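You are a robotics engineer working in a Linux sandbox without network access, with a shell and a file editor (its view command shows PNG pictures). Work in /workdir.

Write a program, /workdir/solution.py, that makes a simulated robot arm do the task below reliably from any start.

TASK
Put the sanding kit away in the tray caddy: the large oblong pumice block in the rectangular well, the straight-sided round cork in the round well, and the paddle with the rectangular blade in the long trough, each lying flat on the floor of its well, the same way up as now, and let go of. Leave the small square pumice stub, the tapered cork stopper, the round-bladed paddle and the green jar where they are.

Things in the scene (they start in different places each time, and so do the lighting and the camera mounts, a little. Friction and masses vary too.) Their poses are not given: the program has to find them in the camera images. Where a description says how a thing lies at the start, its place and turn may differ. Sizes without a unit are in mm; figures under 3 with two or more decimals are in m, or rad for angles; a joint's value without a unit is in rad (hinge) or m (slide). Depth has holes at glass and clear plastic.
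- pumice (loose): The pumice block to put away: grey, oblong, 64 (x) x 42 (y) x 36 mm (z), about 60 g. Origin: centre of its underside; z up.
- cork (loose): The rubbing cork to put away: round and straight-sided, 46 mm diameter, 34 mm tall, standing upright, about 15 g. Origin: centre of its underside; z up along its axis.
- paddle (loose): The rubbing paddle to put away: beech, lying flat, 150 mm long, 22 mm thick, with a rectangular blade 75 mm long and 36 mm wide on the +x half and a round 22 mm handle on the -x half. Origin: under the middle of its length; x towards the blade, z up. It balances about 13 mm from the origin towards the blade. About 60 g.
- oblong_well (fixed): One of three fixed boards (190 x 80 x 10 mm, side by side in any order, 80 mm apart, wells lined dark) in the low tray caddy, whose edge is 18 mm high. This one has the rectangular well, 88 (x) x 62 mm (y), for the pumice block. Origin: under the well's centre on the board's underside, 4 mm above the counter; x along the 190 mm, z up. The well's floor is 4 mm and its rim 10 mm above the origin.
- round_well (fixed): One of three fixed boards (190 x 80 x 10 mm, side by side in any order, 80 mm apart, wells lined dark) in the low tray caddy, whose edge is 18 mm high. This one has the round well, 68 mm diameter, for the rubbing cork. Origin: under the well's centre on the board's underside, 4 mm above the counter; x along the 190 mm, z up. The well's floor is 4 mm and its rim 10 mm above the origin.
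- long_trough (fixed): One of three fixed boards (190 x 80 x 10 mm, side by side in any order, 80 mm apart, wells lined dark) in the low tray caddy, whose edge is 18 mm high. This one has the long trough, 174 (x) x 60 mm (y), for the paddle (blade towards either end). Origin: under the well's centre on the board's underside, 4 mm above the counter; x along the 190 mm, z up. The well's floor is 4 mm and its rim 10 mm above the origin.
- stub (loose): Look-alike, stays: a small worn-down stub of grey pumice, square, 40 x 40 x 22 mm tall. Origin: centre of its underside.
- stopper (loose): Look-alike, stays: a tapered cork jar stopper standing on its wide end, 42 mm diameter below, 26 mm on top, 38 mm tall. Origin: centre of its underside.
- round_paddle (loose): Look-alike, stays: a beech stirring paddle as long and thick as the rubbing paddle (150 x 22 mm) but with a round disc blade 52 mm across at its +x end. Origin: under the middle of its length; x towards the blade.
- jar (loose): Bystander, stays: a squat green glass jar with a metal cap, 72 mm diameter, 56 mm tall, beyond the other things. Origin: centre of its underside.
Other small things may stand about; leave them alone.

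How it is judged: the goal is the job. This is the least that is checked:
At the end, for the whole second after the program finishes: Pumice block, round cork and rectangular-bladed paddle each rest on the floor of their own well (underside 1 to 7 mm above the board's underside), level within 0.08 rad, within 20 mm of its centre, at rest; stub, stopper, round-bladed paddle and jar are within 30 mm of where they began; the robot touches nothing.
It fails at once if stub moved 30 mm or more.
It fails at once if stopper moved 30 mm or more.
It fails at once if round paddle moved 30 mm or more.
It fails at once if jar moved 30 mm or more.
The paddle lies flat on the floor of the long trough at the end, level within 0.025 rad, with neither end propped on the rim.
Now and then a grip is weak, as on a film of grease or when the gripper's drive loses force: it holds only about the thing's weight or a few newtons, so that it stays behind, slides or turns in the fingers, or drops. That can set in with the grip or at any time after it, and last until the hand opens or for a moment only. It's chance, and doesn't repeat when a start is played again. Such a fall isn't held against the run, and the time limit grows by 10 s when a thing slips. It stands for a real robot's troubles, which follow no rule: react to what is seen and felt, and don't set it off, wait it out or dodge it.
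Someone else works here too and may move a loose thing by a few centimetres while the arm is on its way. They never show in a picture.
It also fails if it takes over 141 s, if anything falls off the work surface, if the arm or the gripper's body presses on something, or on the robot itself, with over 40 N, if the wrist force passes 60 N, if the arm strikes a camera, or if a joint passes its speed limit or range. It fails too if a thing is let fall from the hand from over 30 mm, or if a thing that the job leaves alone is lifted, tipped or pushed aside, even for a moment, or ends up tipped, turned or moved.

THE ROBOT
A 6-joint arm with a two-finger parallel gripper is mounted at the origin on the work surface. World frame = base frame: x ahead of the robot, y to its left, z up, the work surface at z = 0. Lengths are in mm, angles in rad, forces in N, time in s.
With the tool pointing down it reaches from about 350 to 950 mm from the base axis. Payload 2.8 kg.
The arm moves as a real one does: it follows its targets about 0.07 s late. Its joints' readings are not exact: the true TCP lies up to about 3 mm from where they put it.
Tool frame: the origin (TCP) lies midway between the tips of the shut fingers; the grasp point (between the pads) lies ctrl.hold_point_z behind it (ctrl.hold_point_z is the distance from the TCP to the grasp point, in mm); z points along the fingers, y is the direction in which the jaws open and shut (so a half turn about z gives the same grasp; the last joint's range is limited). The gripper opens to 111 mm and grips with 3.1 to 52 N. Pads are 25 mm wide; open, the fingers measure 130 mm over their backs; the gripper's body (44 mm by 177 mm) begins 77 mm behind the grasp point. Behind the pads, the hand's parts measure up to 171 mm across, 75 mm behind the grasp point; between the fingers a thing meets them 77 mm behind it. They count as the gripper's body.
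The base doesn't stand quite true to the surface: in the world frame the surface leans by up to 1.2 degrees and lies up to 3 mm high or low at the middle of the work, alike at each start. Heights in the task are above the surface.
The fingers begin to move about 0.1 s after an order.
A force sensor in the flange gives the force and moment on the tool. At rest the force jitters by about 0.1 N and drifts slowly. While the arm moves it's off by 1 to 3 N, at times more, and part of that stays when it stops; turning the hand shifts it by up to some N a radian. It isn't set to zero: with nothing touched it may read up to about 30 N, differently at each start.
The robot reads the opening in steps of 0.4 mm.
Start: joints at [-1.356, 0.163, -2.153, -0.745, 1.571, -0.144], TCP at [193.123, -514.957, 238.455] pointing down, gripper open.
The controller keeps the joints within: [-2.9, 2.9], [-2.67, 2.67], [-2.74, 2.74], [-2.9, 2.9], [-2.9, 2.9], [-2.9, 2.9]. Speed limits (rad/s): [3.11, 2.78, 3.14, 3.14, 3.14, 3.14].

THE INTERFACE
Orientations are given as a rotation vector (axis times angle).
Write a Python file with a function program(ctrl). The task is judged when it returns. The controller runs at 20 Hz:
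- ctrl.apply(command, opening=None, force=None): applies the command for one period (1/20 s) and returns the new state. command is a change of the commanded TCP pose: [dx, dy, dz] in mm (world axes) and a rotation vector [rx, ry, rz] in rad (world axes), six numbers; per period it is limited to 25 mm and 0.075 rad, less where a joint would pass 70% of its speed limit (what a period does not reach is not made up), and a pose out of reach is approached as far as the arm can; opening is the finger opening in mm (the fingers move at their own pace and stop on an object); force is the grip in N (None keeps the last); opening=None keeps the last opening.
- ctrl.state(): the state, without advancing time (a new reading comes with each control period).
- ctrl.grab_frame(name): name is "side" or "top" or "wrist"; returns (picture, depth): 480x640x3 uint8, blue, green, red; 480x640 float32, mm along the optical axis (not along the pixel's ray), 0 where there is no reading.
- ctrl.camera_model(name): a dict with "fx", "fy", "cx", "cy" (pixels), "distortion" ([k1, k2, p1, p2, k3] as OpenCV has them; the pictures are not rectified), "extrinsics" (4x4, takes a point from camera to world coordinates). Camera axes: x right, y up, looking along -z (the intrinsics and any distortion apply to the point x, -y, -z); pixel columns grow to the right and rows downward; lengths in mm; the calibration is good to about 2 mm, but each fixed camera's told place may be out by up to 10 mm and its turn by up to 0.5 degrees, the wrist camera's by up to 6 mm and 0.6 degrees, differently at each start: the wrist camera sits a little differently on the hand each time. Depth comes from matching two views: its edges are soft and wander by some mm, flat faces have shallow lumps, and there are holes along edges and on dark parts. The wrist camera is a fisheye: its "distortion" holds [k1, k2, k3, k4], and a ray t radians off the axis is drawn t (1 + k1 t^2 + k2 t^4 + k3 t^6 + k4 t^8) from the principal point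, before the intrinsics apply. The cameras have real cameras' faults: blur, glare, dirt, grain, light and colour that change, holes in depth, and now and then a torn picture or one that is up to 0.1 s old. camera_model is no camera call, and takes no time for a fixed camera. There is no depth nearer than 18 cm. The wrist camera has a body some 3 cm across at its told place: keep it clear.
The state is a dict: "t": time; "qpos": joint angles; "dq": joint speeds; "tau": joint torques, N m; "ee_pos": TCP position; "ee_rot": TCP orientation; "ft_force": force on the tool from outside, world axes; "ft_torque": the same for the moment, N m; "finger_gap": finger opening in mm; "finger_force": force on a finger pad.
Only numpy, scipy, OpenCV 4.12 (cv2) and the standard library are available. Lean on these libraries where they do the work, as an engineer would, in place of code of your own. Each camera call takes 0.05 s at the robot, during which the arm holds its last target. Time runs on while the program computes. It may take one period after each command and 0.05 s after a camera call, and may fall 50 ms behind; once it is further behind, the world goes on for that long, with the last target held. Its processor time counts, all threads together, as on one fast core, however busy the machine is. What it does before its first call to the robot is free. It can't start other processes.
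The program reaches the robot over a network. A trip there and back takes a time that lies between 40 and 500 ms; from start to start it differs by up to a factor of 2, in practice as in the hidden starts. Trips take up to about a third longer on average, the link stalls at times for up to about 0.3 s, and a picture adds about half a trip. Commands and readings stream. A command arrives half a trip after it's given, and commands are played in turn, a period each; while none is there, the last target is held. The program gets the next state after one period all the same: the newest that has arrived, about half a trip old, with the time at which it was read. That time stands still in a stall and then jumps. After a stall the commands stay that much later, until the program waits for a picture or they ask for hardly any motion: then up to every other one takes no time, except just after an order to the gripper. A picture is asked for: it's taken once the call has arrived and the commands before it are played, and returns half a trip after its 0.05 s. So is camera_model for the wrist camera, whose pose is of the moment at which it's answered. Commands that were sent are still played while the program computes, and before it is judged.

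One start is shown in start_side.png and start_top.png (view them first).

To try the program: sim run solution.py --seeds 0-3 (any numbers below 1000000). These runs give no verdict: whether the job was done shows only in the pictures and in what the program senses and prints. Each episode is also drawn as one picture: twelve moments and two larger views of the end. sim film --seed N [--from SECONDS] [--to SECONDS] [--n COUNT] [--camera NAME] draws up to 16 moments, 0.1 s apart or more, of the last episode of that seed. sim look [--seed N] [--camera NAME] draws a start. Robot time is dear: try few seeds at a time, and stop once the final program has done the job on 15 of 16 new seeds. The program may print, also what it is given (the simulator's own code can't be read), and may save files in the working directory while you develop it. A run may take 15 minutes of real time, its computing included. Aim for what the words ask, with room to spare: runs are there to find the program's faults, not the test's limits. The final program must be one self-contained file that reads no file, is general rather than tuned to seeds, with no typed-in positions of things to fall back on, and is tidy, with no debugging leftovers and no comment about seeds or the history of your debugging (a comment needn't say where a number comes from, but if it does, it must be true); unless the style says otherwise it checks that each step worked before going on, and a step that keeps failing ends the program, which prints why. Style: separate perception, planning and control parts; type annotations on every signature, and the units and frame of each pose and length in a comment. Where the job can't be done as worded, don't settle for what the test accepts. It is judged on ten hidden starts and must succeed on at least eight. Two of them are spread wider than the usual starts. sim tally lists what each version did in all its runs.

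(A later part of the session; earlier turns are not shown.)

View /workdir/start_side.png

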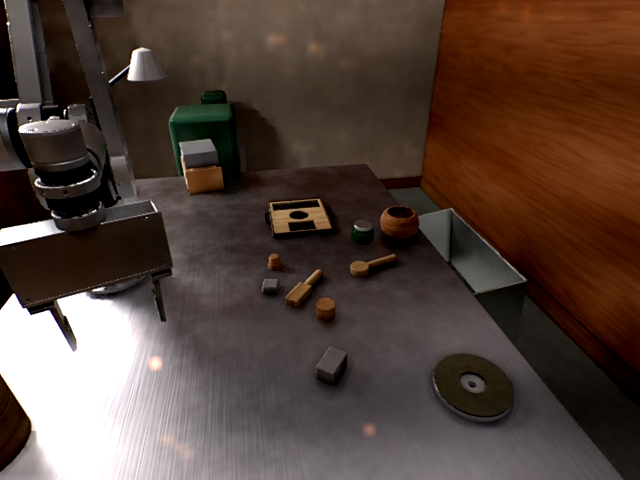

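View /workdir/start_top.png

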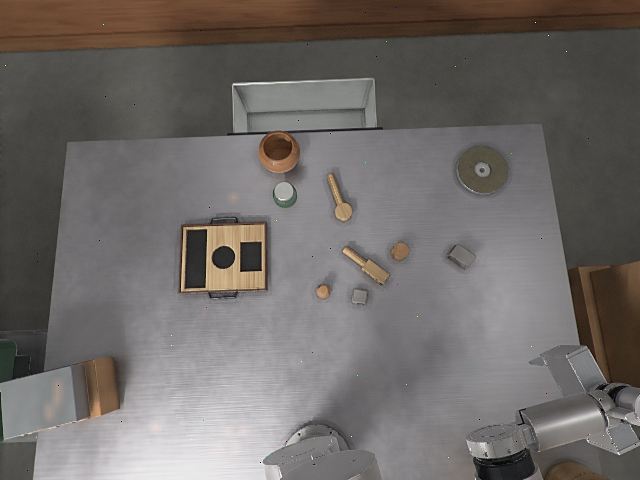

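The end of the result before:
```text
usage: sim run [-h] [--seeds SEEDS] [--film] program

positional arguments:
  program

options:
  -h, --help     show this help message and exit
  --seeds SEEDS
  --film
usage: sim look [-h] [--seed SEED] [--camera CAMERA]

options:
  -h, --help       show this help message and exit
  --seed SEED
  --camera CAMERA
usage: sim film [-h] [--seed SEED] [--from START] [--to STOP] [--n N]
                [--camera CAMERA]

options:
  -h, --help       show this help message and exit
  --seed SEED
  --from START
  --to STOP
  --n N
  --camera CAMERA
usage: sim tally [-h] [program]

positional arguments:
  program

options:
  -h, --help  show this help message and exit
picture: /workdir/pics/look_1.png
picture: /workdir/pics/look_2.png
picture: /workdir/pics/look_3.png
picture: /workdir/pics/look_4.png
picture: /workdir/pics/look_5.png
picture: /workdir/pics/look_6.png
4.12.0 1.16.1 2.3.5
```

```bash
cd /workdir; python3 -c "
import cv2,numpy as np
im=[cv2.imread(f'pics/look_{i}.png') for i in range(1,7)]
print(im[0].shape)
cv2.imwrite('m.png',np.vstack([np.hstack(im[:3]),np.hstack(im[3:])]))"
```

View /workdir/m.png

```text
(480, 640, 3)
```

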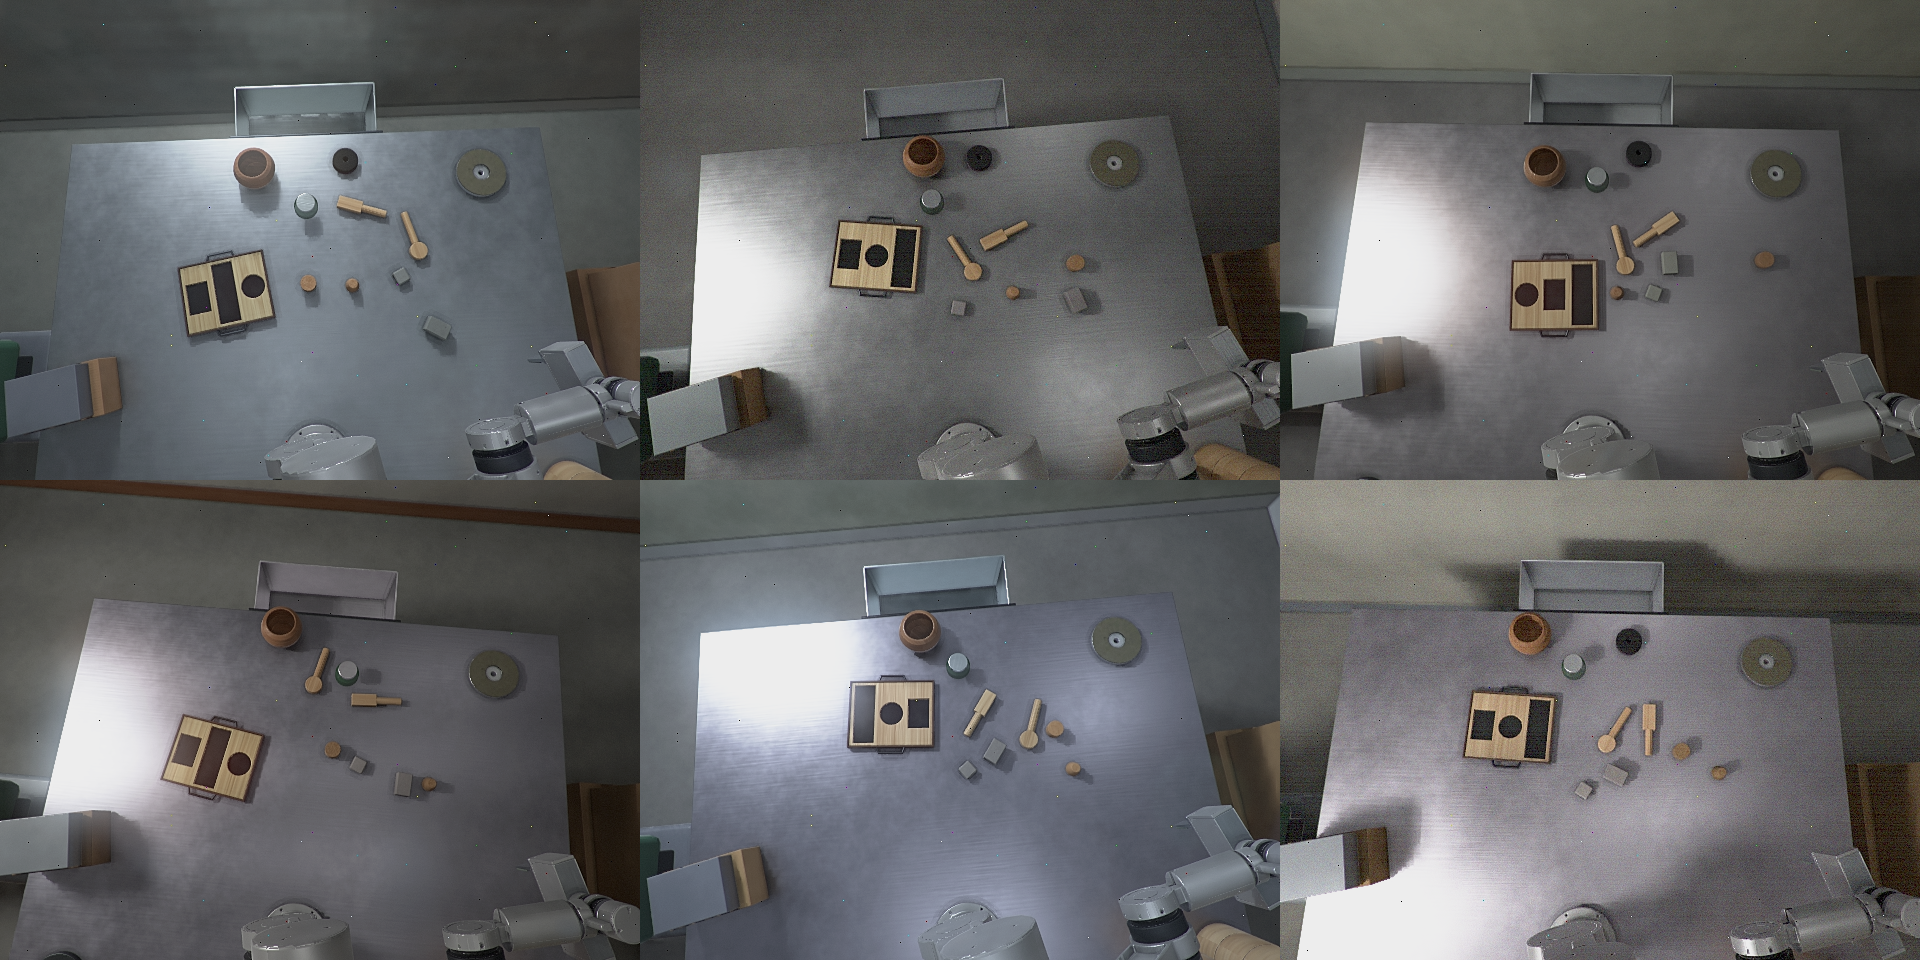

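```bash
cd /workdir; mkdir -p data; cat > probe.py <<'E'
import numpy as np, pickle, time
from scipy.spatial.transform import Rotation as R
def program(ctrl):
    np.set_printoptions(precision=3,suppress=True)
    s=ctrl.state(); print(s, ctrl.hold_point_z, [a for a in dir(ctrl) if a[0]!='_'])
    out=[]
    for n in ['top','side','wrist']:
        m=ctrl.camera_model(n); print(n,m, ctrl.state()['t']); im,d=ctrl.grab_frame(n); print(ctrl.state()['t'])
        out.append((n,m,im,d,ctrl.state()))
    p=np.array(s['ee_pos']); r=R.from_rotvec(s['ee_rot'])
    T=np.eye(4);T[:3,:3]=r.as_matrix();T[:3,3]=p
    print(r.as_matrix()); print(np.linalg.inv(T)@np.array(m['extrinsics']))
    def go(p1,r1):
        nonlocal p,r
        dv=(r1*r.inv()).as_rotvec(); n=int(max(np.linalg.norm(p1-p)/12,np.linalg.norm(dv)/0.04,4))
        for i in range(n):
            s=ctrl.apply(np.r_[(p1-p)/n,dv/n])
        p=p1;r=r1
        for i in range(16):
            s=ctrl.apply(np.zeros(6)); 
            if i%3==0:print(s['t'],s['ee_pos']-p,s['ft_force'])
        print(s['qpos'],(R.from_rotvec(s['ee_rot'])*r.inv()).as_rotvec())
    def shot():
        m=ctrl.camera_model('wrist'); im,d=ctrl.grab_frame('wrist'); out.append(('wrist',m,im,d,ctrl.state()))
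    r0=r
    for P,a in [((500,-200,250),1.2),((550,0,200),1.2),((500,250,200),1.2),((500,250,120),1.2)]:
        go(np.array(P,float),R.from_rotvec([0,0,a])*r0); shot()
    pickle.dump(out,open('data/probe%d.pkl'%(time.time()%100000),'wb'))
E
sim run probe.py --seeds 0; ls data
```

```text
seed 0: ran (11.46 s)
  peaks (forces smoothed over 0.04 s; joint_speed as a share of its limit): {'wrist_N': 2.64, 'joint_speed': 0.28}
  printed:
    {'t': 0.0, 'qpos': array([-1.356,  0.163, -2.154, -0.744,  1.571, -0.144]), 'dq': array([ 0.001, -0.001, -0.002, -0.   , -0.002,  0.   ]), 'tau': array([ -0.553, -22.843,  22.264,  -4.387,  -0.021,   0.009]), 'ee_pos': array([ 193.036, -514.535,  237.843]), 'ee_rot': array([-2.581,  1.789,  0.002]), 'ft_force': array([  6.363,  12.277, -20.567]), 'ft_torque': array([ 0.403, -0.021,  0.113]), 'finger_force': 0.0, 'finger_gap': 110.96000000000001} 11.5 ['PlanningError', 'apply', 'camera_model', 'grab_frame', 'hold_point_z', 'state']
    top {'fx': 412.50666666666666, 'fy': 412.50666666666666, 'cx': 319.5, 'cy': 239.5, 'distortion': array([-0.,  0.,  0.,  0.,  0.]), 'extrinsics': array([[  -0.027,    0.97 ,   -0.24 ,  312.965],
           [  -1.   ,   -0.028,   -0.001,  -37.687],
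           [  -0.007,    0.24 ,    0.971, 1176.804],
           [   0.   ,    0.   ,    0.   ,    1.   ]])} 0.0
    0.2083
    side {'fx': 390.7, 'fy': 390.15, 'cx': 324.14, 'cy': 242.49, 'distortion': array([-0.055,  0.062, -0.001,  0.001, -0.021]), 'extrinsics': array([[   0.984,    0.071,   -0.162,  408.524],
           [  -0.176,    0.506,   -0.845, -997.331],
           [   0.022,    0.86 ,    0.51 ,  616.596],
           [   0.   ,    0.   ,    0.   ,    1.   ]])} 0.2083
    0.5333
    wrist {'fx': 419.3, 'fy': 419.0, 'cx': 319.5, 'cy': 239.5, 'distortion': array([-0.012,  0.   ,  0.   ,  0.   ]), 'extrinsics': array([[  -0.936,    0.341,    0.085,  205.779],
           [  -0.351,   -0.909,   -0.226, -582.179],
           [  -0.   ,   -0.242,    0.97 ,  401.292],
           [   0.   ,    0.   ,    0.   ,    1.   ]])} 0.7
    0.9917
    [[ 0.351 -0.936 -0.   ]
     [-0.936 -0.351  0.002]
     [-0.002 -0.    -1.   ]]
    [[  -0.       0.971    0.24    67.551]
     [   1.       0.      -0.      11.783]
     [  -0.       0.24    -0.971 -163.559]
     [   0.       0.       0.       1.   ]]
    2.8 [-44.665 -46.784   1.725] [  1.357  10.088 -21.663]
    2.975 [-14.713 -16.305   2.974] [  0.274   9.422 -20.654]
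    3.1417 [0.072 0.163 1.158] [  0.518   9.61  -20.841]
    3.2833 [-0.35   0.382  0.59 ] [ -0.326   9.465 -20.617]
    3.45 [0.294 0.01  1.412] [ -0.009   9.529 -20.702]
    3.5917 [0.303 0.008 1.429] [ -0.198   9.747 -20.674]
    [-0.528  0.113 -2.165 -0.71   1.571 -0.516] [-0.001 -0.003  0.001]
    4.9833 [-10.682 -53.49   14.718] [  1.167   9.185 -19.978]
    5.125 [ -5.495 -19.461   3.158] [ -1.525   9.258 -21.627]
    5.2667 [-2.478 -1.343 -3.869] [  0.602   9.689 -21.066]
    5.4333 [-1.129 -1.461 -2.631] [  0.078   9.648 -20.873]
    5.575 [-0.747 -1.533 -2.076] [  0.133   9.608 -21.179]
    5.725 [-0.261 -1.601 -0.39 ] [  0.421   9.339 -20.578]
    [-0.147  0.245 -2.202 -0.873  1.571 -0.133] [ 0.     0.001 -0.002]
    7.2917 [ 12.039 -46.993   8.061] [ -0.407   9.228 -21.164]
    7.4417 [  5.637 -11.712   8.523] [ -0.23   10.191 -21.174]
    7.5833 [1.248 2.169 5.651] [  0.707   9.605 -21.063]
    7.7083 [0.394 1.881 3.771] [  0.351   9.781 -20.426]
    7.8833 [-0.273  1.65   2.065] [  0.46    9.356 -20.013]
    8.0333 [-0.384  1.16   1.174] [  0.261   9.493 -20.398]
    [ 0.324  0.259 -2.177 -0.867  1.571  0.333] [ 0.    -0.003  0.003]
    8.85 [ 5.392  1.332 64.188] [ -0.04   10.217 -19.34 ]
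    8.975 [ 3.112  0.569 23.977] [  0.253   8.599 -19.833]
    9.1417 [-1.773 -1.06  -7.824] [  0.026   9.756 -21.503]
    9.2833 [ 1.086 -0.096 -0.195] [  0.435   9.59  -20.578]
    9.45 [ 1.104 -0.103  2.367] [  0.243   9.727 -21.332]
    9.575 [ 0.758 -0.216  2.176] [  0.413   9.641 -21.221]
    [ 0.321  0.459 -2.241 -1.131  1.571  0.333] [ 0.    -0.004 -0.   ]
seed 0 drawn, picture: /workdir/pics/film_1_0.png
1 run
probe18422.pkl
```

```bash
cd /workdir; cat > v.py <<'E'
import pickle,glob,cv2,numpy as np
out=pickle.load(open(glob.glob('data/probe*')[0],'rb'))
def cloud(m,d):
    v,u=np.mgrid[:480,:640]
    pts=np.stack([u,v],-1).reshape(-1,1,2).astype(float)
    K=np.array([[m['fx'],0,m['cx']],[0,m['fy'],m['cy']],[0,0,1]])
    D=np.array(m['distortion'])
    n=(cv2.fisheye.undistortPoints(pts,K,D) if len(D)==4 else cv2.undistortPoints(pts,K,D)).reshape(480,640,2)
    c=np.dstack([n[...,0]*d,-n[...,1]*d,-d]);E=m['extrinsics']
    return c@E[:3,:3].T+E[:3,3]
rows=[]
for n,m,im,d,s in out:
    P=cloud(m,d);z=P[...,2]
    h=cv2.applyColorMap(np.clip((z+20)*3,0,255).astype(np.uint8),cv2.COLORMAP_TURBO);h[d==0]=0
    rows.append(np.hstack([im,h]))
cv2.imwrite('m.png',np.vstack(rows[:3]));cv2.imwrite('m2.png',np.vstack(rows[3:]))
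E
python3 v.py
```

View /workdir/m.png

View /workdir/m2.png

View /workdir/pics/film_1_0.png

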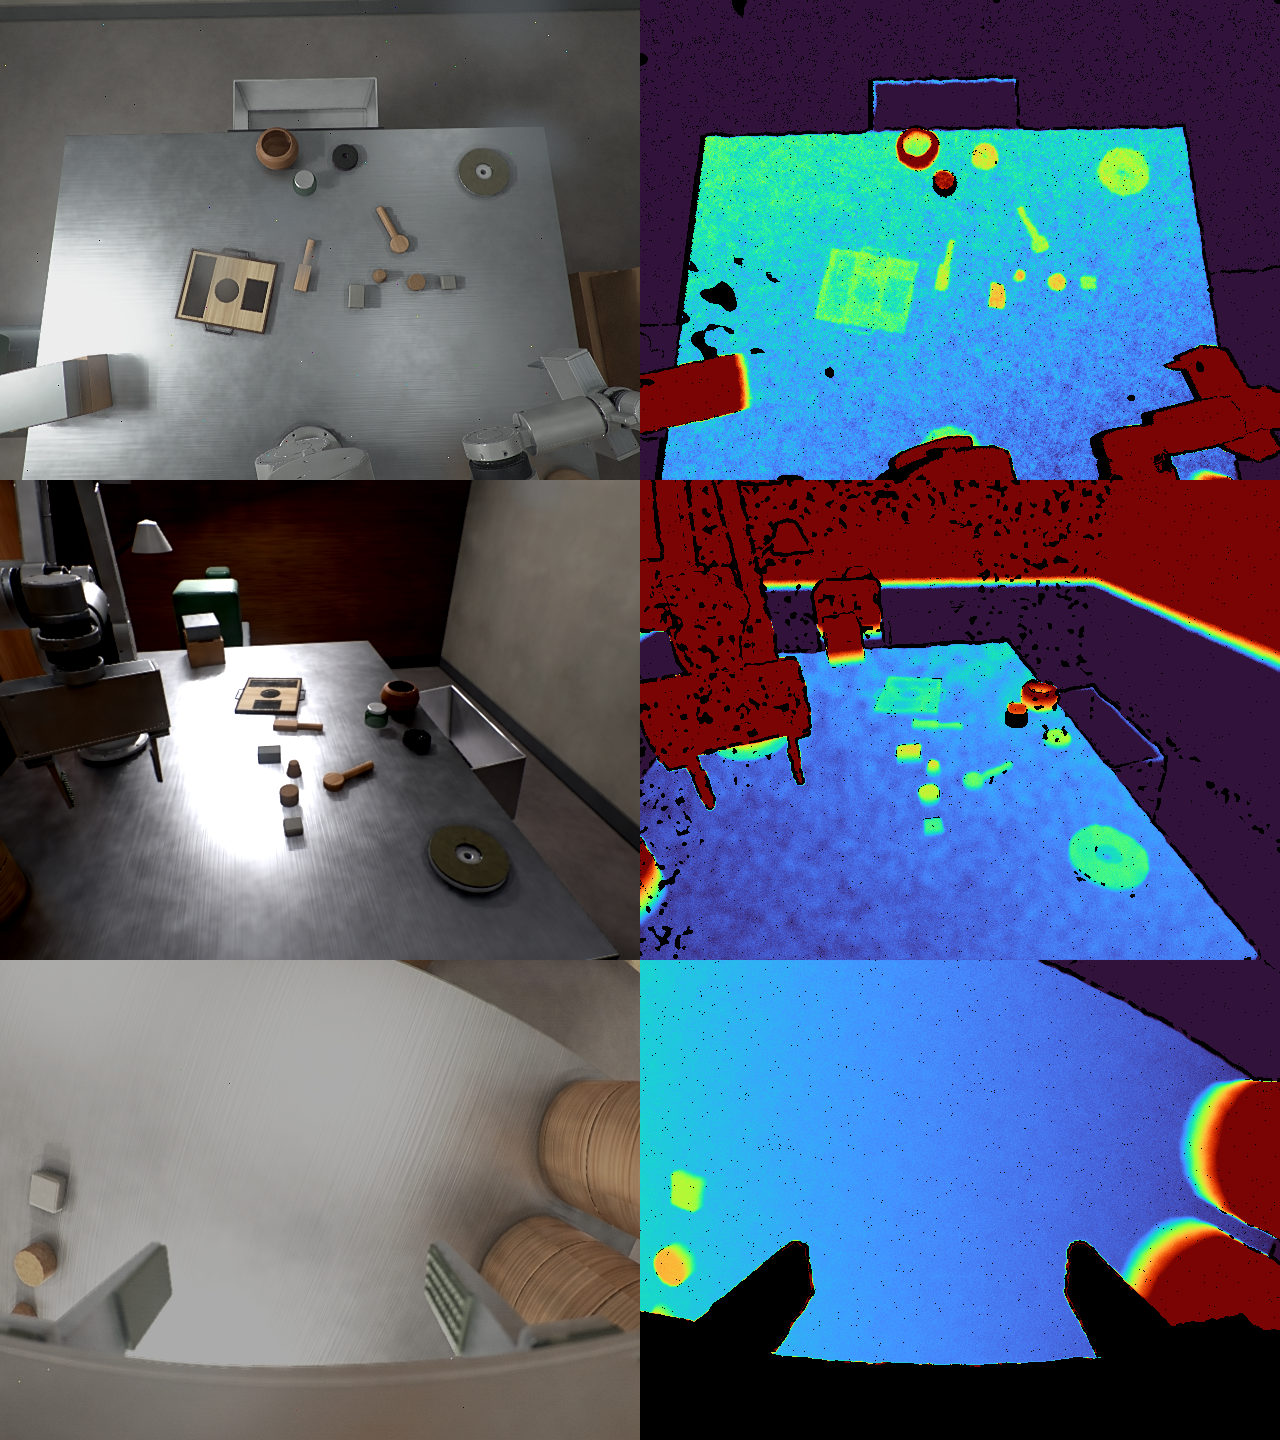

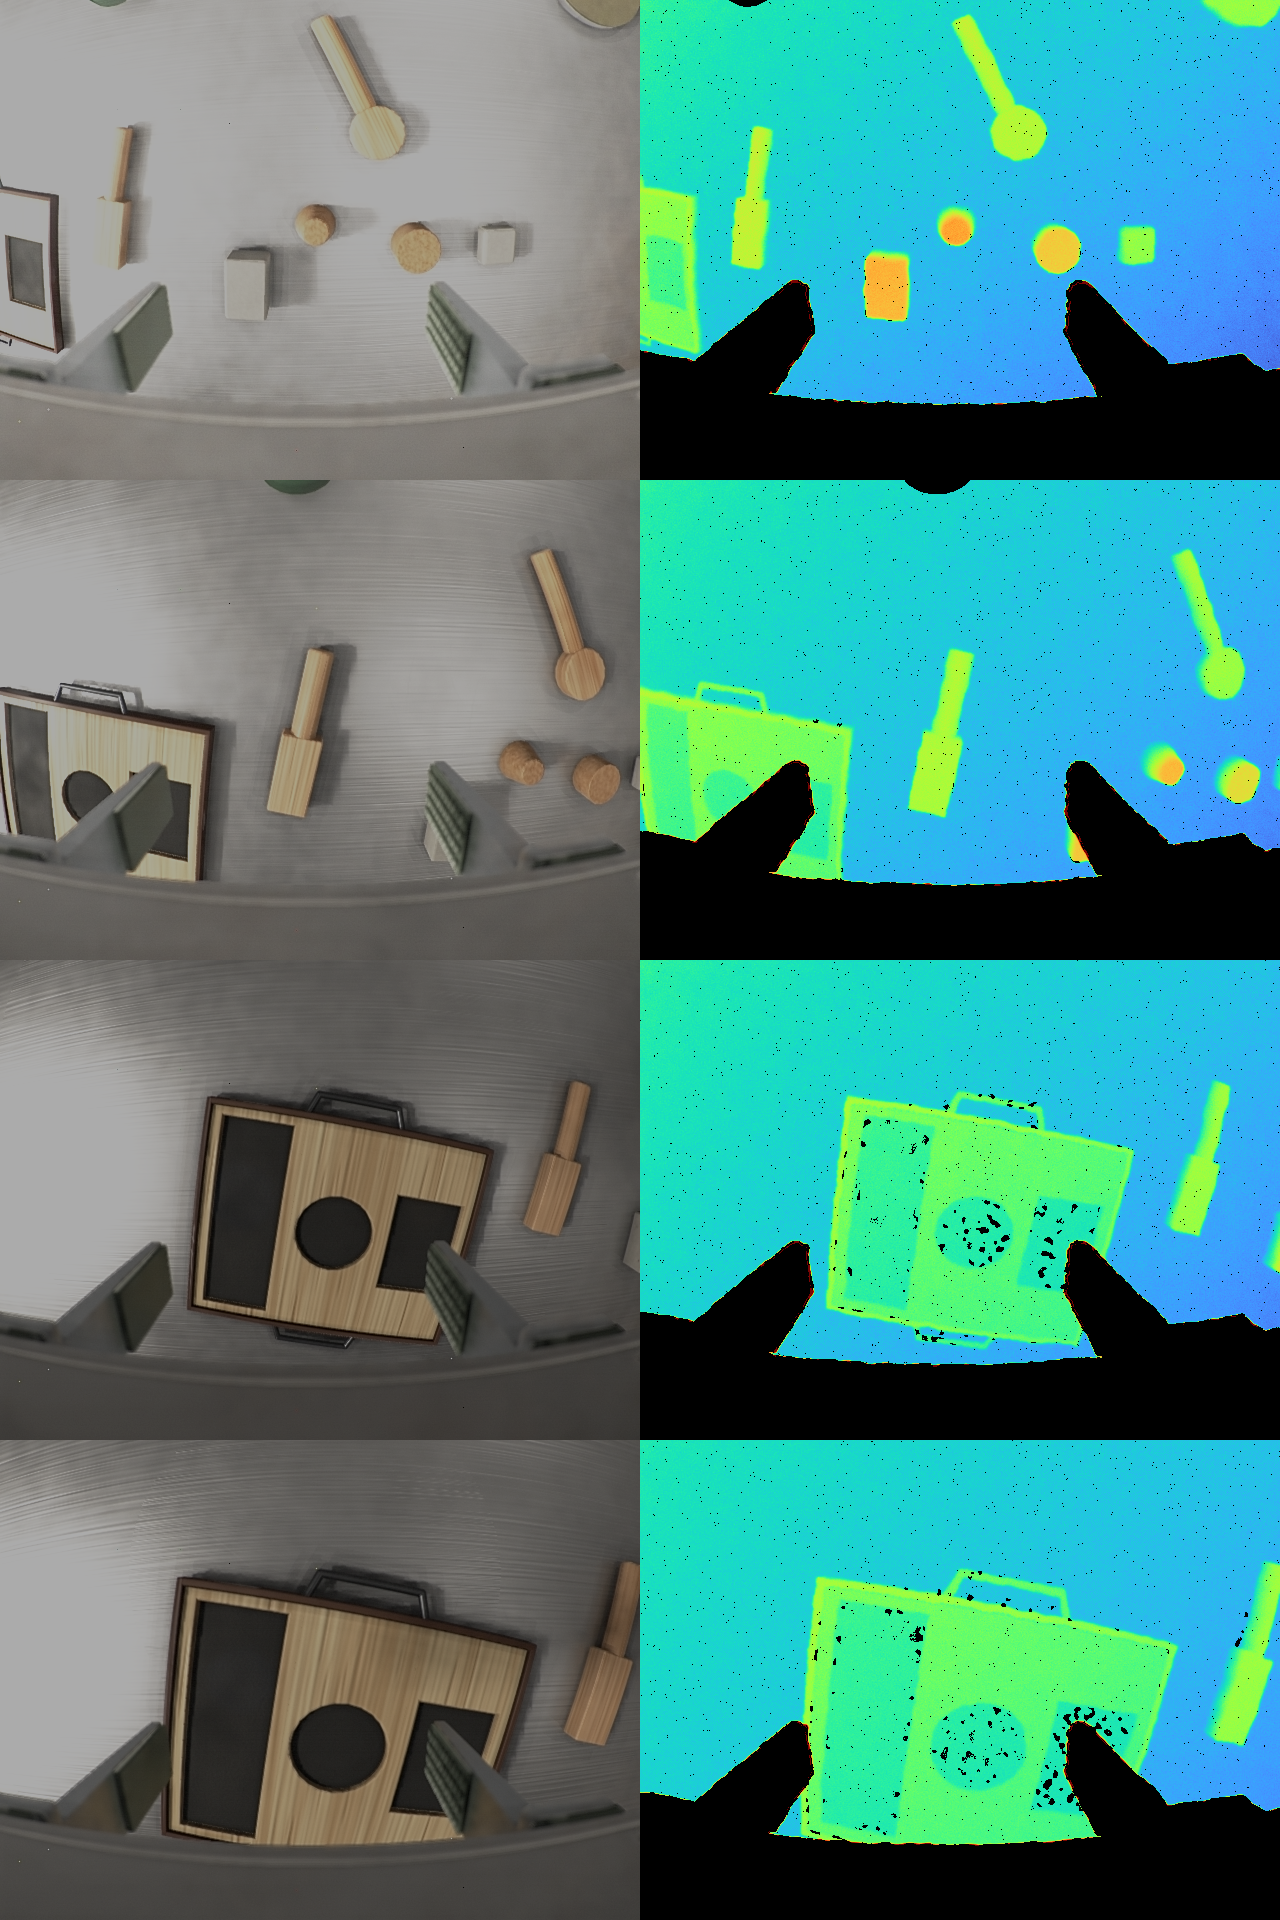

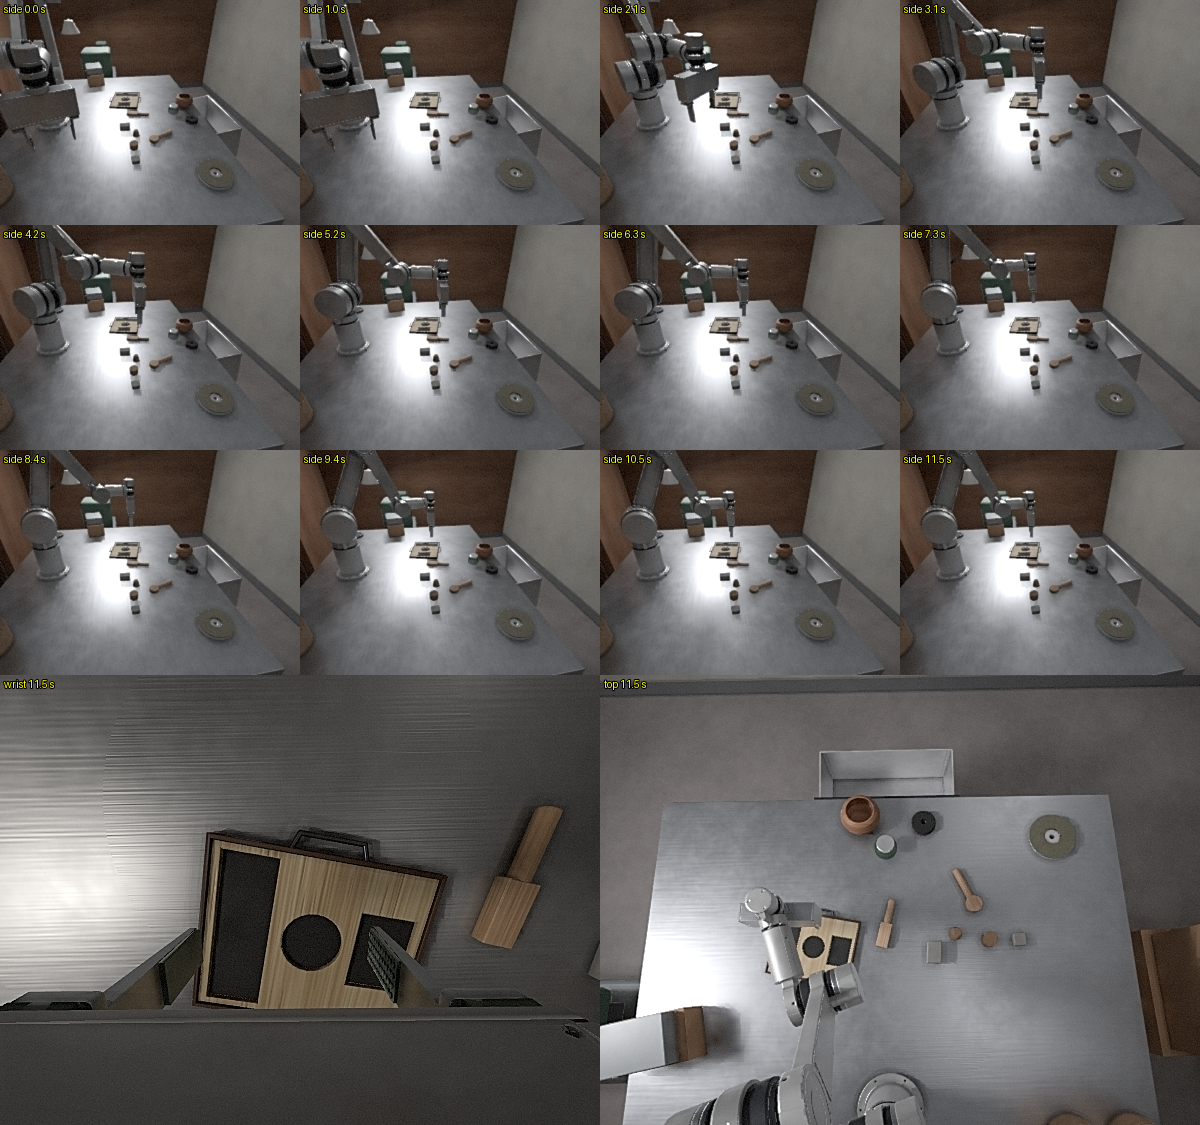

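```bash
cd /workdir; cat > probe2.py <<'E'
import numpy as np, pickle, time
from scipy.spatial.transform import Rotation as R
def program(ctrl):
    np.set_printoptions(precision=2,suppress=True)
    s=ctrl.state(); out=[]
    for n in ['top','wrist']:
        m=ctrl.camera_model(n); im,d=ctrl.grab_frame(n)
        out.append((n,m,im,d,ctrl.state()))
    s=ctrl.state()
    p=np.array(s['ee_pos']); r=R.from_rotvec(s['ee_rot']); yaw=np.arctan2(*r.as_matrix()[1::-1,0])
    def rot(y): return R.from_rotvec([0,0,y])*R.from_rotvec([np.pi,0,0])
    def go(p1,y1,op=None,show=False):
        nonlocal p,r,yaw
        p1=np.array(p1,float)
        n=int(max(np.linalg.norm(p1-p)/12,abs(y1-yaw)/0.04,10)); p0=p;y0=yaw
        for i in range(1,n+1):
            u=(1-np.cos(np.pi*i/n))/2; pn=p0+(p1-p0)*u; rn=rot(y0+(y1-y0)*u)
            s=ctrl.apply(np.r_[pn-p,(rn*r.inv()).as_rotvec()],op); p=pn;r=rn
            if show and i%2==0: print(round(s['t'],2),s['finger_gap'],s['finger_force'])
        yaw=y1
        for i in range(16):
            s=ctrl.apply(np.zeros(6)); 
            if i%3==0:print(round(s['t'],2),s['ee_pos']-p,s['ft_force'],np.abs(s['dq']).max().round(3))
    def shot():
        m=ctrl.camera_model('wrist'); im,d=ctrl.grab_frame('wrist'); out.append(('wrist',m,im,d,ctrl.state()))
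    for P,a in [((520,-150,250),0),((500,230,170),-1.3),((500,230,170),0.27),((500,230,170),1.84)]:
        go(P,a); shot()
    go((370,0,80),0);shot()
    go((370,0,10),0,0,True)
    f0=ctrl.state()['ft_force']
    for i in range(100):
        s=ctrl.apply([0,0,-.2,0,0,0]); p=p+[0,0,-.2]
        df=s['ft_force']-f0
        if i%4==0 or df[2]>1: print(round(s['t'],2),p[2].round(2),s['ee_pos'],df)
        if df[2]>4:break
    for i in range(20):
        s=ctrl.apply(np.zeros(6)); print(round(s['t'],2),p[2].round(2),s['ee_pos'],s['ft_force']-f0)
    go((370,0,80),0,111,True)
    pickle.dump(out,open('data/q%d.pkl'%(time.time()%100000),'wb'))
E
sim run probe2.py --seeds 1; ls data
```

```text
seed 1: ran (26.87 s)
  peaks (forces smoothed over 0.04 s; joint_speed as a share of its limit): {'wrist_N': 44.37, 'joint_speed': 0.64}
  printed:
    2.78 [-11.67 -11.06   3.34] [ 3.39 -6.84 -4.17] 0.249
    2.95 [-1.29 -0.71  2.04] [ 2.95 -7.3  -5.17] 0.071
    3.1 [-0.2   0.04  0.92] [ 2.76 -7.28 -4.85] 0.01
    3.25 [ 0.03 -0.06  1.2 ] [ 3.5  -7.26 -5.26] 0.005
    3.39 [ 0.13 -0.11  1.34] [ 2.94 -7.37 -5.16] 0.003
    3.55 [ 0.12 -0.11  0.67] [ 3.53 -6.93 -5.25] 0.01
    5.68 [ -1.33 -20.43   1.58] [  1.96 -11.34  -5.81] 0.811
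    5.83 [-2.36 -4.69 -2.19] [  1.63 -11.62  -5.3 ] 0.3
    5.97 [-1.54 -1.39 -1.81] [  0.97 -11.9   -5.32] 0.029
    6.1 [-0.79 -1.18 -1.11] [  1.3  -11.8   -5.11] 0.015
    6.28 [-0.17 -1.26 -0.6 ] [  1.18 -11.73  -5.87] 0.007
    6.38 [-0.22 -0.79 -0.45] [  1.05 -11.78  -5.68] 0.011
    8.93 [ 0.87 -0.09  1.58] [ 2.41 -6.71 -6.14] 0.438
    9.07 [ 0.87 -0.09  1.59] [ 2.59 -6.9  -5.61] 0.167
    9.22 [ 0.86 -0.09  1.58] [ 2.98 -6.57 -5.38] 0.011
    9.36 [ 0.87 -0.09  1.58] [ 2.66 -6.73 -5.54] 0.003
    9.5 [ 0.87 -0.1   1.58] [ 2.76 -6.4  -5.48] 0.001
    9.64 [ 0.86 -0.09  1.58] [ 2.91 -6.69 -5.44] 0.002
    12.2 [-0.13  0.2   0.89] [-2.33 -4.69 -5.44] 0.438
    12.37 [-0.17  0.37  0.89] [-2.6  -5.31 -5.57] 0.109
    12.52 [-0.17  0.37  0.89] [-2.68 -5.12 -5.03] 0.004
    12.68 [-0.17  0.37  0.89] [-2.24 -5.16 -5.04] 0.001
    12.83 [-0.18  0.37  0.89] [-2.71 -5.33 -5.22] 0.001
    12.96 [-0.18  0.37  0.89] [-2.53 -5.35 -5.06] 0.001
    15.82 [19.84  6.22  6.25] [ 3.21 -6.56 -5.71] 0.27
    15.99 [19.74  0.72  4.2 ] [ 3.33 -7.5  -5.27] 0.071
    16.12 [18.68  0.33  3.39] [ 3.25 -7.11 -5.17] 0.007
    16.28 [18.71  0.22  3.53] [ 3.46 -7.32 -5.32] 0.004
    16.43 [18.72  0.16  3.58] [ 3.56 -7.4  -5.28] 0.003
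    16.58 [18.72  0.14  3.61] [ 3.46 -7.22 -5.08] 0.002
    17.22 110.96000000000001 0.0
    17.29 110.96000000000001 0.0
    17.42 110.2 0.0
    17.51 101.46000000000001 0.0
    17.6 90.44000000000001 0.0
    17.62 [22.17 -0.61 41.73] [ 3.41 -6.99 -4.81] 1.386
    17.82 [10.94  1.71  1.43] [ 3.58 -7.38 -6.2 ] 0.457
    17.97 [12.92  1.31 -1.33] [ 3.47 -6.99 -5.69] 0.071
    18.1 [17.67  0.32  2.95] [ 3.85 -7.36 -5.31] 0.056
    18.27 [19.39 -0.04  4.07] [ 3.21 -7.52 -5.62] 0.005
    18.39 [19.74 -0.1   4.11] [ 3.34 -7.55 -5.76] 0.004
    18.46 9.8 [389.84  -0.13  14.12] [-0.56 -0.22  0.69]
    18.65 9.0 [390.03  -0.17  14.15] [-0.42  0.29  0.29]
    18.86 8.2 [391.25  -0.42  14.94] [-0.35  0.    0.46]
    19.06 7.4 [390.48  -0.42  13.21] [-0.19  0.18  0.23]
    19.26 6.6 [389.63  -0.25  11.24] [ 0.11 -0.26  0.55]
    19.47 5.8 [389.55  -0.23  10.29] [ 0.09 -0.17  0.75]
    19.66 5.0 [389.5    0.21   9.46] [-0.32 -0.01  0.98]
    19.69 4.8 [389.49   0.29   9.32] [-0.21 -0.18  1.12]
    19.86 4.2 [389.48   0.35   8.63] [ 0.09 -0.05  0.7 ]
    20.06 3.4 [389.48   0.35   7.83] [-0.46  0.34  0.91]
    20.2 2.8 [389.48   0.35   7.26] [-0.07  0.36  1.14]
    20.26 2.6 [389.48   0.35   7.03] [-0.22  0.16  0.67]
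    20.43 1.8 [389.48   0.35   6.36] [0.45 0.35 0.39]
    20.66 1.0 [389.47   0.35   5.44] [ 0.02 -0.43  0.89]
    20.86 0.2 [389.48   0.35   4.67] [-0.04 -0.34  0.58]
    21.02 -0.6 [389.47   0.35   3.99] [ 0.11 -0.02  0.83]
    21.22 -1.2 [389.51   0.52   3.23] [ 0.37 -0.05  1.04]
    21.25 -1.4 [389.51   0.53   3.1 ] [0.49 0.03 0.67]
    21.42 -2.0 [389.51   0.53   2.43] [0.2  0.27 1.16]
    21.47 -2.2 [389.52   0.53   2.23] [-0.07  0.11  0.79]
    21.5 -2.4 [389.51   0.53   2.1 ] [-0.34  0.17  1.21]
    21.55 -2.6 [389.51   0.52   1.9 ] [0.08 0.61 1.14]
    21.65 -3.0 [389.51   0.53   1.5 ] [-0.05  0.42  0.96]
    21.7 -3.2 [389.51   0.53   1.29] [-0.02  0.04  1.12]
    21.82 -3.6 [389.51   0.53   0.83] [0.46 0.4  1.23]
    21.85 -3.8 [389.52   0.52   0.7 ] [0.1  0.29 1.08]
    21.9 -4.0 [389.51   0.53   0.49] [0.15 0.48 1.18]
    22.06 -4.6 [389.51   0.52  -0.13] [-0.25  0.2   0.54]
    22.18 -5.2 [389.51   0.53  -0.64] [-0.02  0.5   1.11]
    22.27 -5.4 [389.52   0.53  -0.96] [0.38 0.02 0.81]
    22.37 -5.8 [389.51   0.53  -1.38] [0.02 0.39 1.05]
    22.47 -6.2 [389.5    0.53  -1.78] [-0.21  0.27  1.22]
    22.52 -6.4 [389.51   0.53  -1.98] [-0.12 -0.01  1.11]
    22.62 -6.8 [389.51   0.52  -2.37] [0.04 0.48 1.17]
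    22.66 -7.0 [389.51   0.53  -2.54] [0.02 0.33 1.15]
    22.68 -7.2 [389.51   0.52  -2.64] [0.07 0.19 1.22]
    22.81 -7.6 [389.5    0.53  -3.15] [0.32 0.48 1.05]
    22.86 -7.8 [389.52   0.53  -3.33] [0.22 0.55 1.42]
    22.92 -8.0 [389.51   0.53  -3.57] [0.19 0.39 1.01]
    22.96 -8.2 [389.51   0.53  -3.74] [-0.1   0.58  1.25]
    23.01 -8.4 [389.53   0.52  -3.92] [-0.23  0.5   2.71]
    23.03 -8.6 [389.54   0.52  -3.96] [-2.25  0.73  5.2 ]
    23.08 -8.6 [389.56   0.52  -4.02] [-4.82  1.51  9.94]
    23.12 -8.6 [389.58   0.51  -4.04] [-6.81  1.51 13.21]
    23.17 -8.6 [389.59   0.51  -4.08] [-10.13   1.94  18.13]
    23.21 -8.6 [389.6    0.51  -4.11] [-13.11   2.73  22.17]
    23.31 -8.6 [389.63   0.5   -4.17] [-20.74   3.38  33.04]
    23.36 -8.6 [389.64   0.5   -4.19] [-23.63   4.62  37.13]
    23.41 -8.6 [389.64   0.5   -4.19] [-24.57   4.19  37.97]
    23.45 -8.6 [389.64   0.5   -4.19] [-24.47   4.61  37.95]
    23.5 -8.6 [389.64   0.51  -4.19] [-24.87   4.5   37.93]
    23.55 -8.6 [389.64   0.5   -4.2 ] [-24.29   4.42  38.21]
    23.62 -8.6 [389.65   0.5   -4.19] [-24.46   4.26  38.08]
    23.66 -8.6 [389.64   0.51  -4.2 ] [-24.39   3.78  37.81]
    23.7 -8.6 [389.64   0.5   -4.19] [-24.57   4.49  37.64]
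    23.75 -8.6 [389.64   0.5   -4.19] [-24.46   4.52  37.87]
    23.81 -8.6 [389.64   0.5   -4.19] [-24.39   4.31  38.04]
    23.85 -8.6 [389.65   0.51  -4.19] [-24.39   4.11  37.98]
    23.89 -8.6 [389.64   0.51  -4.19] [-24.32   4.31  37.94]
    23.97 -8.6 [389.64   0.5   -4.2 ] [-24.28   4.68  38.08]
    24.0 -8.6 [389.64   0.51  -4.19] [-24.49   4.68  38.04]
    24.02 -8.6 [389.65   0.5   -4.19] [-24.38   4.5   37.73]
    24.15 0.38 18.596314300666563
    24.23 0.38 18.59826686741144
    24.34 0.38 6.173403725915705
    24.45 7.980000000000001 0.0
    24.55 19.759999999999998 0.0
    24.62 [ 20.83   0.26 -33.48] [ 3.   -7.17 -6.71] 1.706
    24.74 [27.23 -1.04  3.04] [ 4.22 -6.64 -4.83] 0.953
    24.88 [27.46 -1.1  11.36] [ 3.83 -7.4  -4.48] 0.119
    25.06 [20.76  0.27  1.33] [ 3.3  -7.08 -5.82] 0.028
    25.19 [19.04  0.62  0.47] [ 4.07 -7.61 -4.96] 0.01
    25.37 [18.57  0.72  0.85] [ 3.52 -7.42 -5.42] 0.035
seed 1 drawn, picture: /workdir/pics/film_2_1.png
1 run
probe18422.pkl
q18587.pkl
```

```bash
cd /workdir; cat > v2.py <<'E'
import pickle,glob,cv2,numpy as np
from scipy.spatial.transform import Rotation as R
np.set_printoptions(precision=4,suppress=True)
exec(open('v.py').read().split('rows=[]')[0])
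for f in sorted(glob.glob('data/*.pkl')):
  out=pickle.load(open(f,'rb'));print(f);rows=[]
  for n,m,im,d,s in out:
    P=cloud(m,d);ok=(d>0)&(abs(P[...,2])<30)&(P[...,0]>250)&(P[...,0]<880)&(abs(P[...,1])<550)
    Q=P[ok]; 
    if len(Q)<1000: continue
    A=np.c_[Q[:,0]-500,Q[:,1],np.ones(len(Q))];w=np.ones(len(Q),bool)
    for t in [10,6,4,3,3,3]:
        c=np.linalg.lstsq(A[w],Q[w,2],rcond=None)[0];r=Q[:,2]-A@c;w=abs(r)<t
    T=np.eye(4);T[:3,:3]=R.from_rotvec(s['ee_rot']).as_matrix();T[:3,3]=s['ee_pos']
    print(n,s['ee_pos'].round(),c,r[w].std().round(2),'z at touch',(c@[-111,0,1]).round(2),(np.linalg.inv(T)@m['extrinsics'])[:3,3] if n=='wrist' else '')
    z=P[...,2]-(c[0]*(P[...,0]-500)+c[1]*P[...,1]+c[2])
    h=cv2.applyColorMap(np.clip((z+4)*10,0,255).astype(np.uint8),cv2.COLORMAP_TURBO);h[d==0]=0
    rows.append(np.hstack([im,h]))
cv2.imwrite('m.png',np.vstack([np.hstack(rows[i:i+2]) for i in (0,2,4)]))
E
python3 v2.py
```

View /workdir/m.png

```text
data/probe18422.pkl
top [ 193. -515.  238.] [0.0167 0.0057 1.9719] 1.62 z at touch 0.12 
side [ 193. -515.  238.] [ 0.0105  0.0086 -4.1504] 1.39 z at touch -5.31 
wrist [ 193. -515.  238.] [0.0262 0.0104 7.706 ] 0.84 z at touch 4.79 [  67.5547   11.7847 -163.5638]
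wrist [ 500. -200.  250.] [0.0176 0.013  4.8371] 0.85 z at touch 2.89 [  67.3416   11.6651 -164.6814]
wrist [550.  -0. 200.] [0.0152 0.0137 2.1393] 0.81 z at touch 0.45 [  67.5328   12.3494 -163.4742]
wrist [500. 250. 201.] [ 0.0152  0.0132 -0.1419] 0.81 z at touch -1.83 [  67.4182   11.4529 -163.7196]
wrist [501. 250. 122.] [-0.0251  0.0116  4.878 ] 1.55 z at touch 7.67 [  67.6115   11.7635 -163.5752]
data/q18587.pkl
top [ 193. -515.  238.] [ 0.0152  0.0123 -2.0283] 1.64 z at touch -3.72 
wrist [ 193. -515.  238.] [0.0203 0.0091 2.7908] 0.83 z at touch 0.54 [  67.5517   11.7989 -163.5643]
wrist [ 520. -150.  250.] [0.0152 0.0077 0.317 ] 0.85 z at touch -1.38 [  67.5336   11.7857 -163.5486]
wrist [500. 230. 170.] [ 0.018   0.0086 -1.2833] 0.79 z at touch -3.28 [  67.5388   11.8135 -163.4917]
wrist [501. 230. 172.] [ 0.0135  0.0062 -0.6147] 0.79 z at touch -2.12 [  67.5497   11.7934 -163.5602]
wrist [500. 229. 170.] [0.0172 0.0022 0.7363] 0.78 z at touch -1.18 [  68.3861   11.7023 -164.0565]
wrist [388.   0.  83.] [ 0.015   0.0079 -0.9132] 0.71 z at touch -2.58 [  67.5582   11.7894 -163.5742]
```

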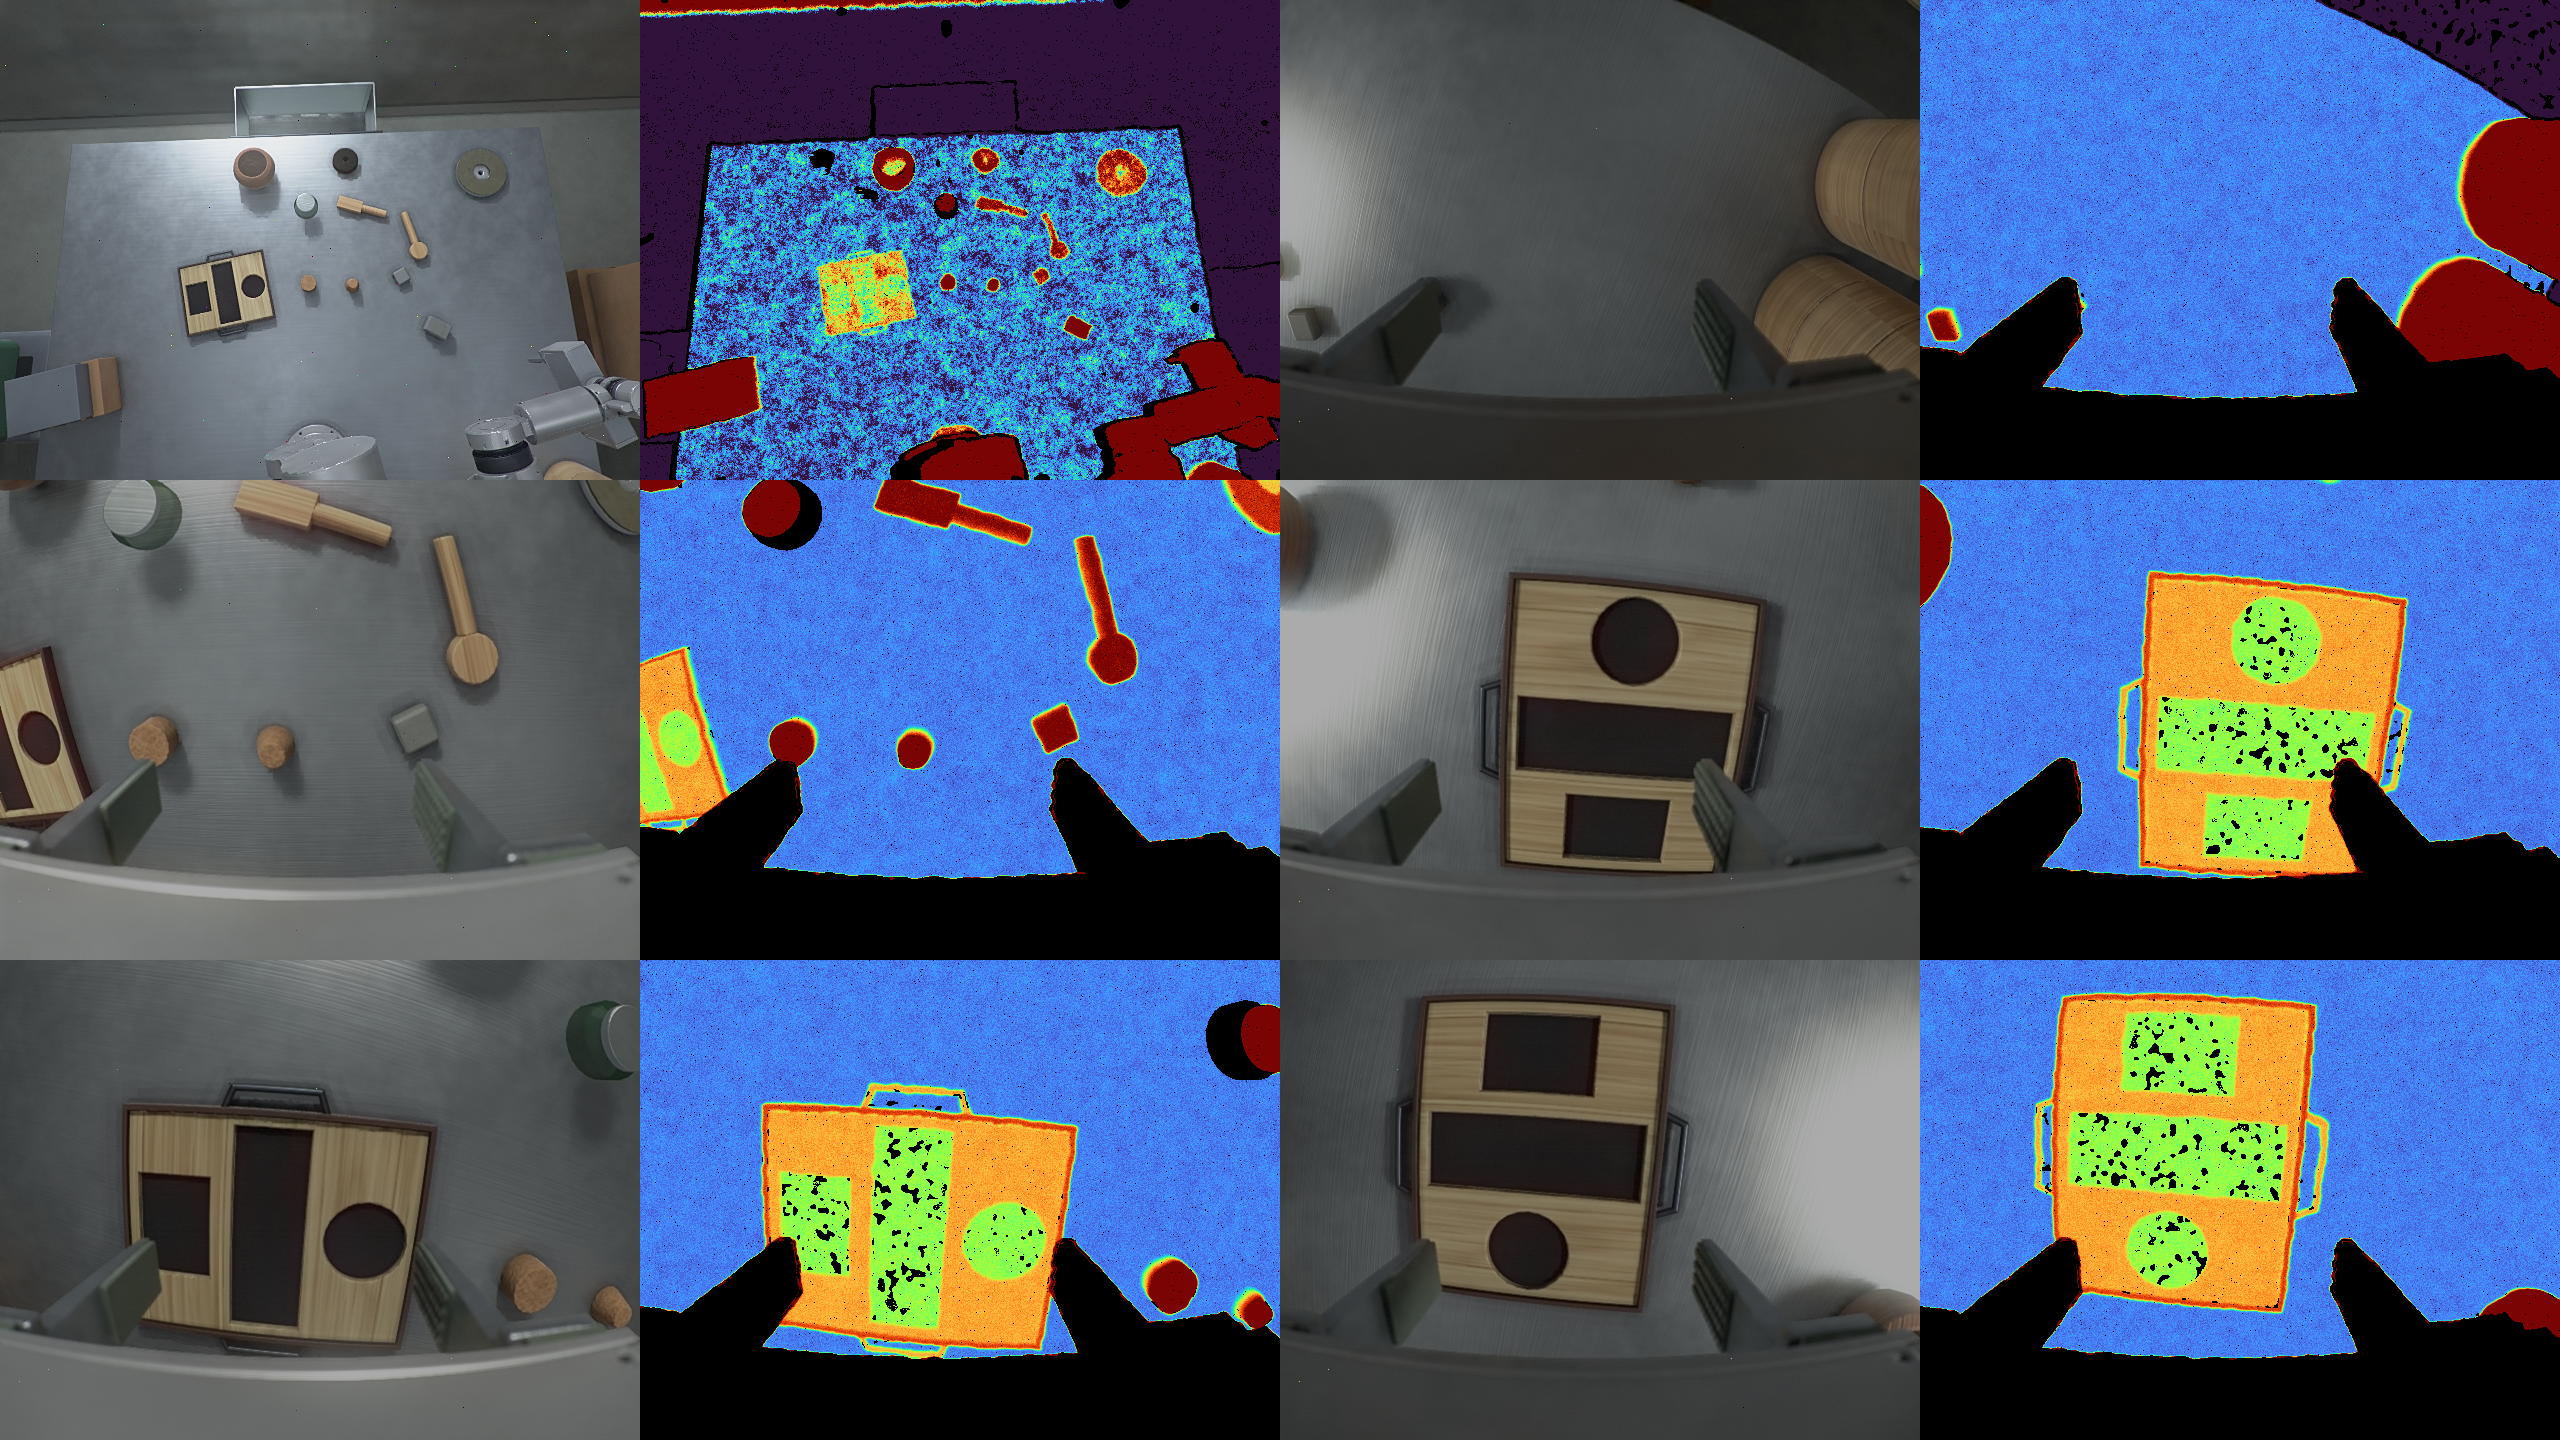

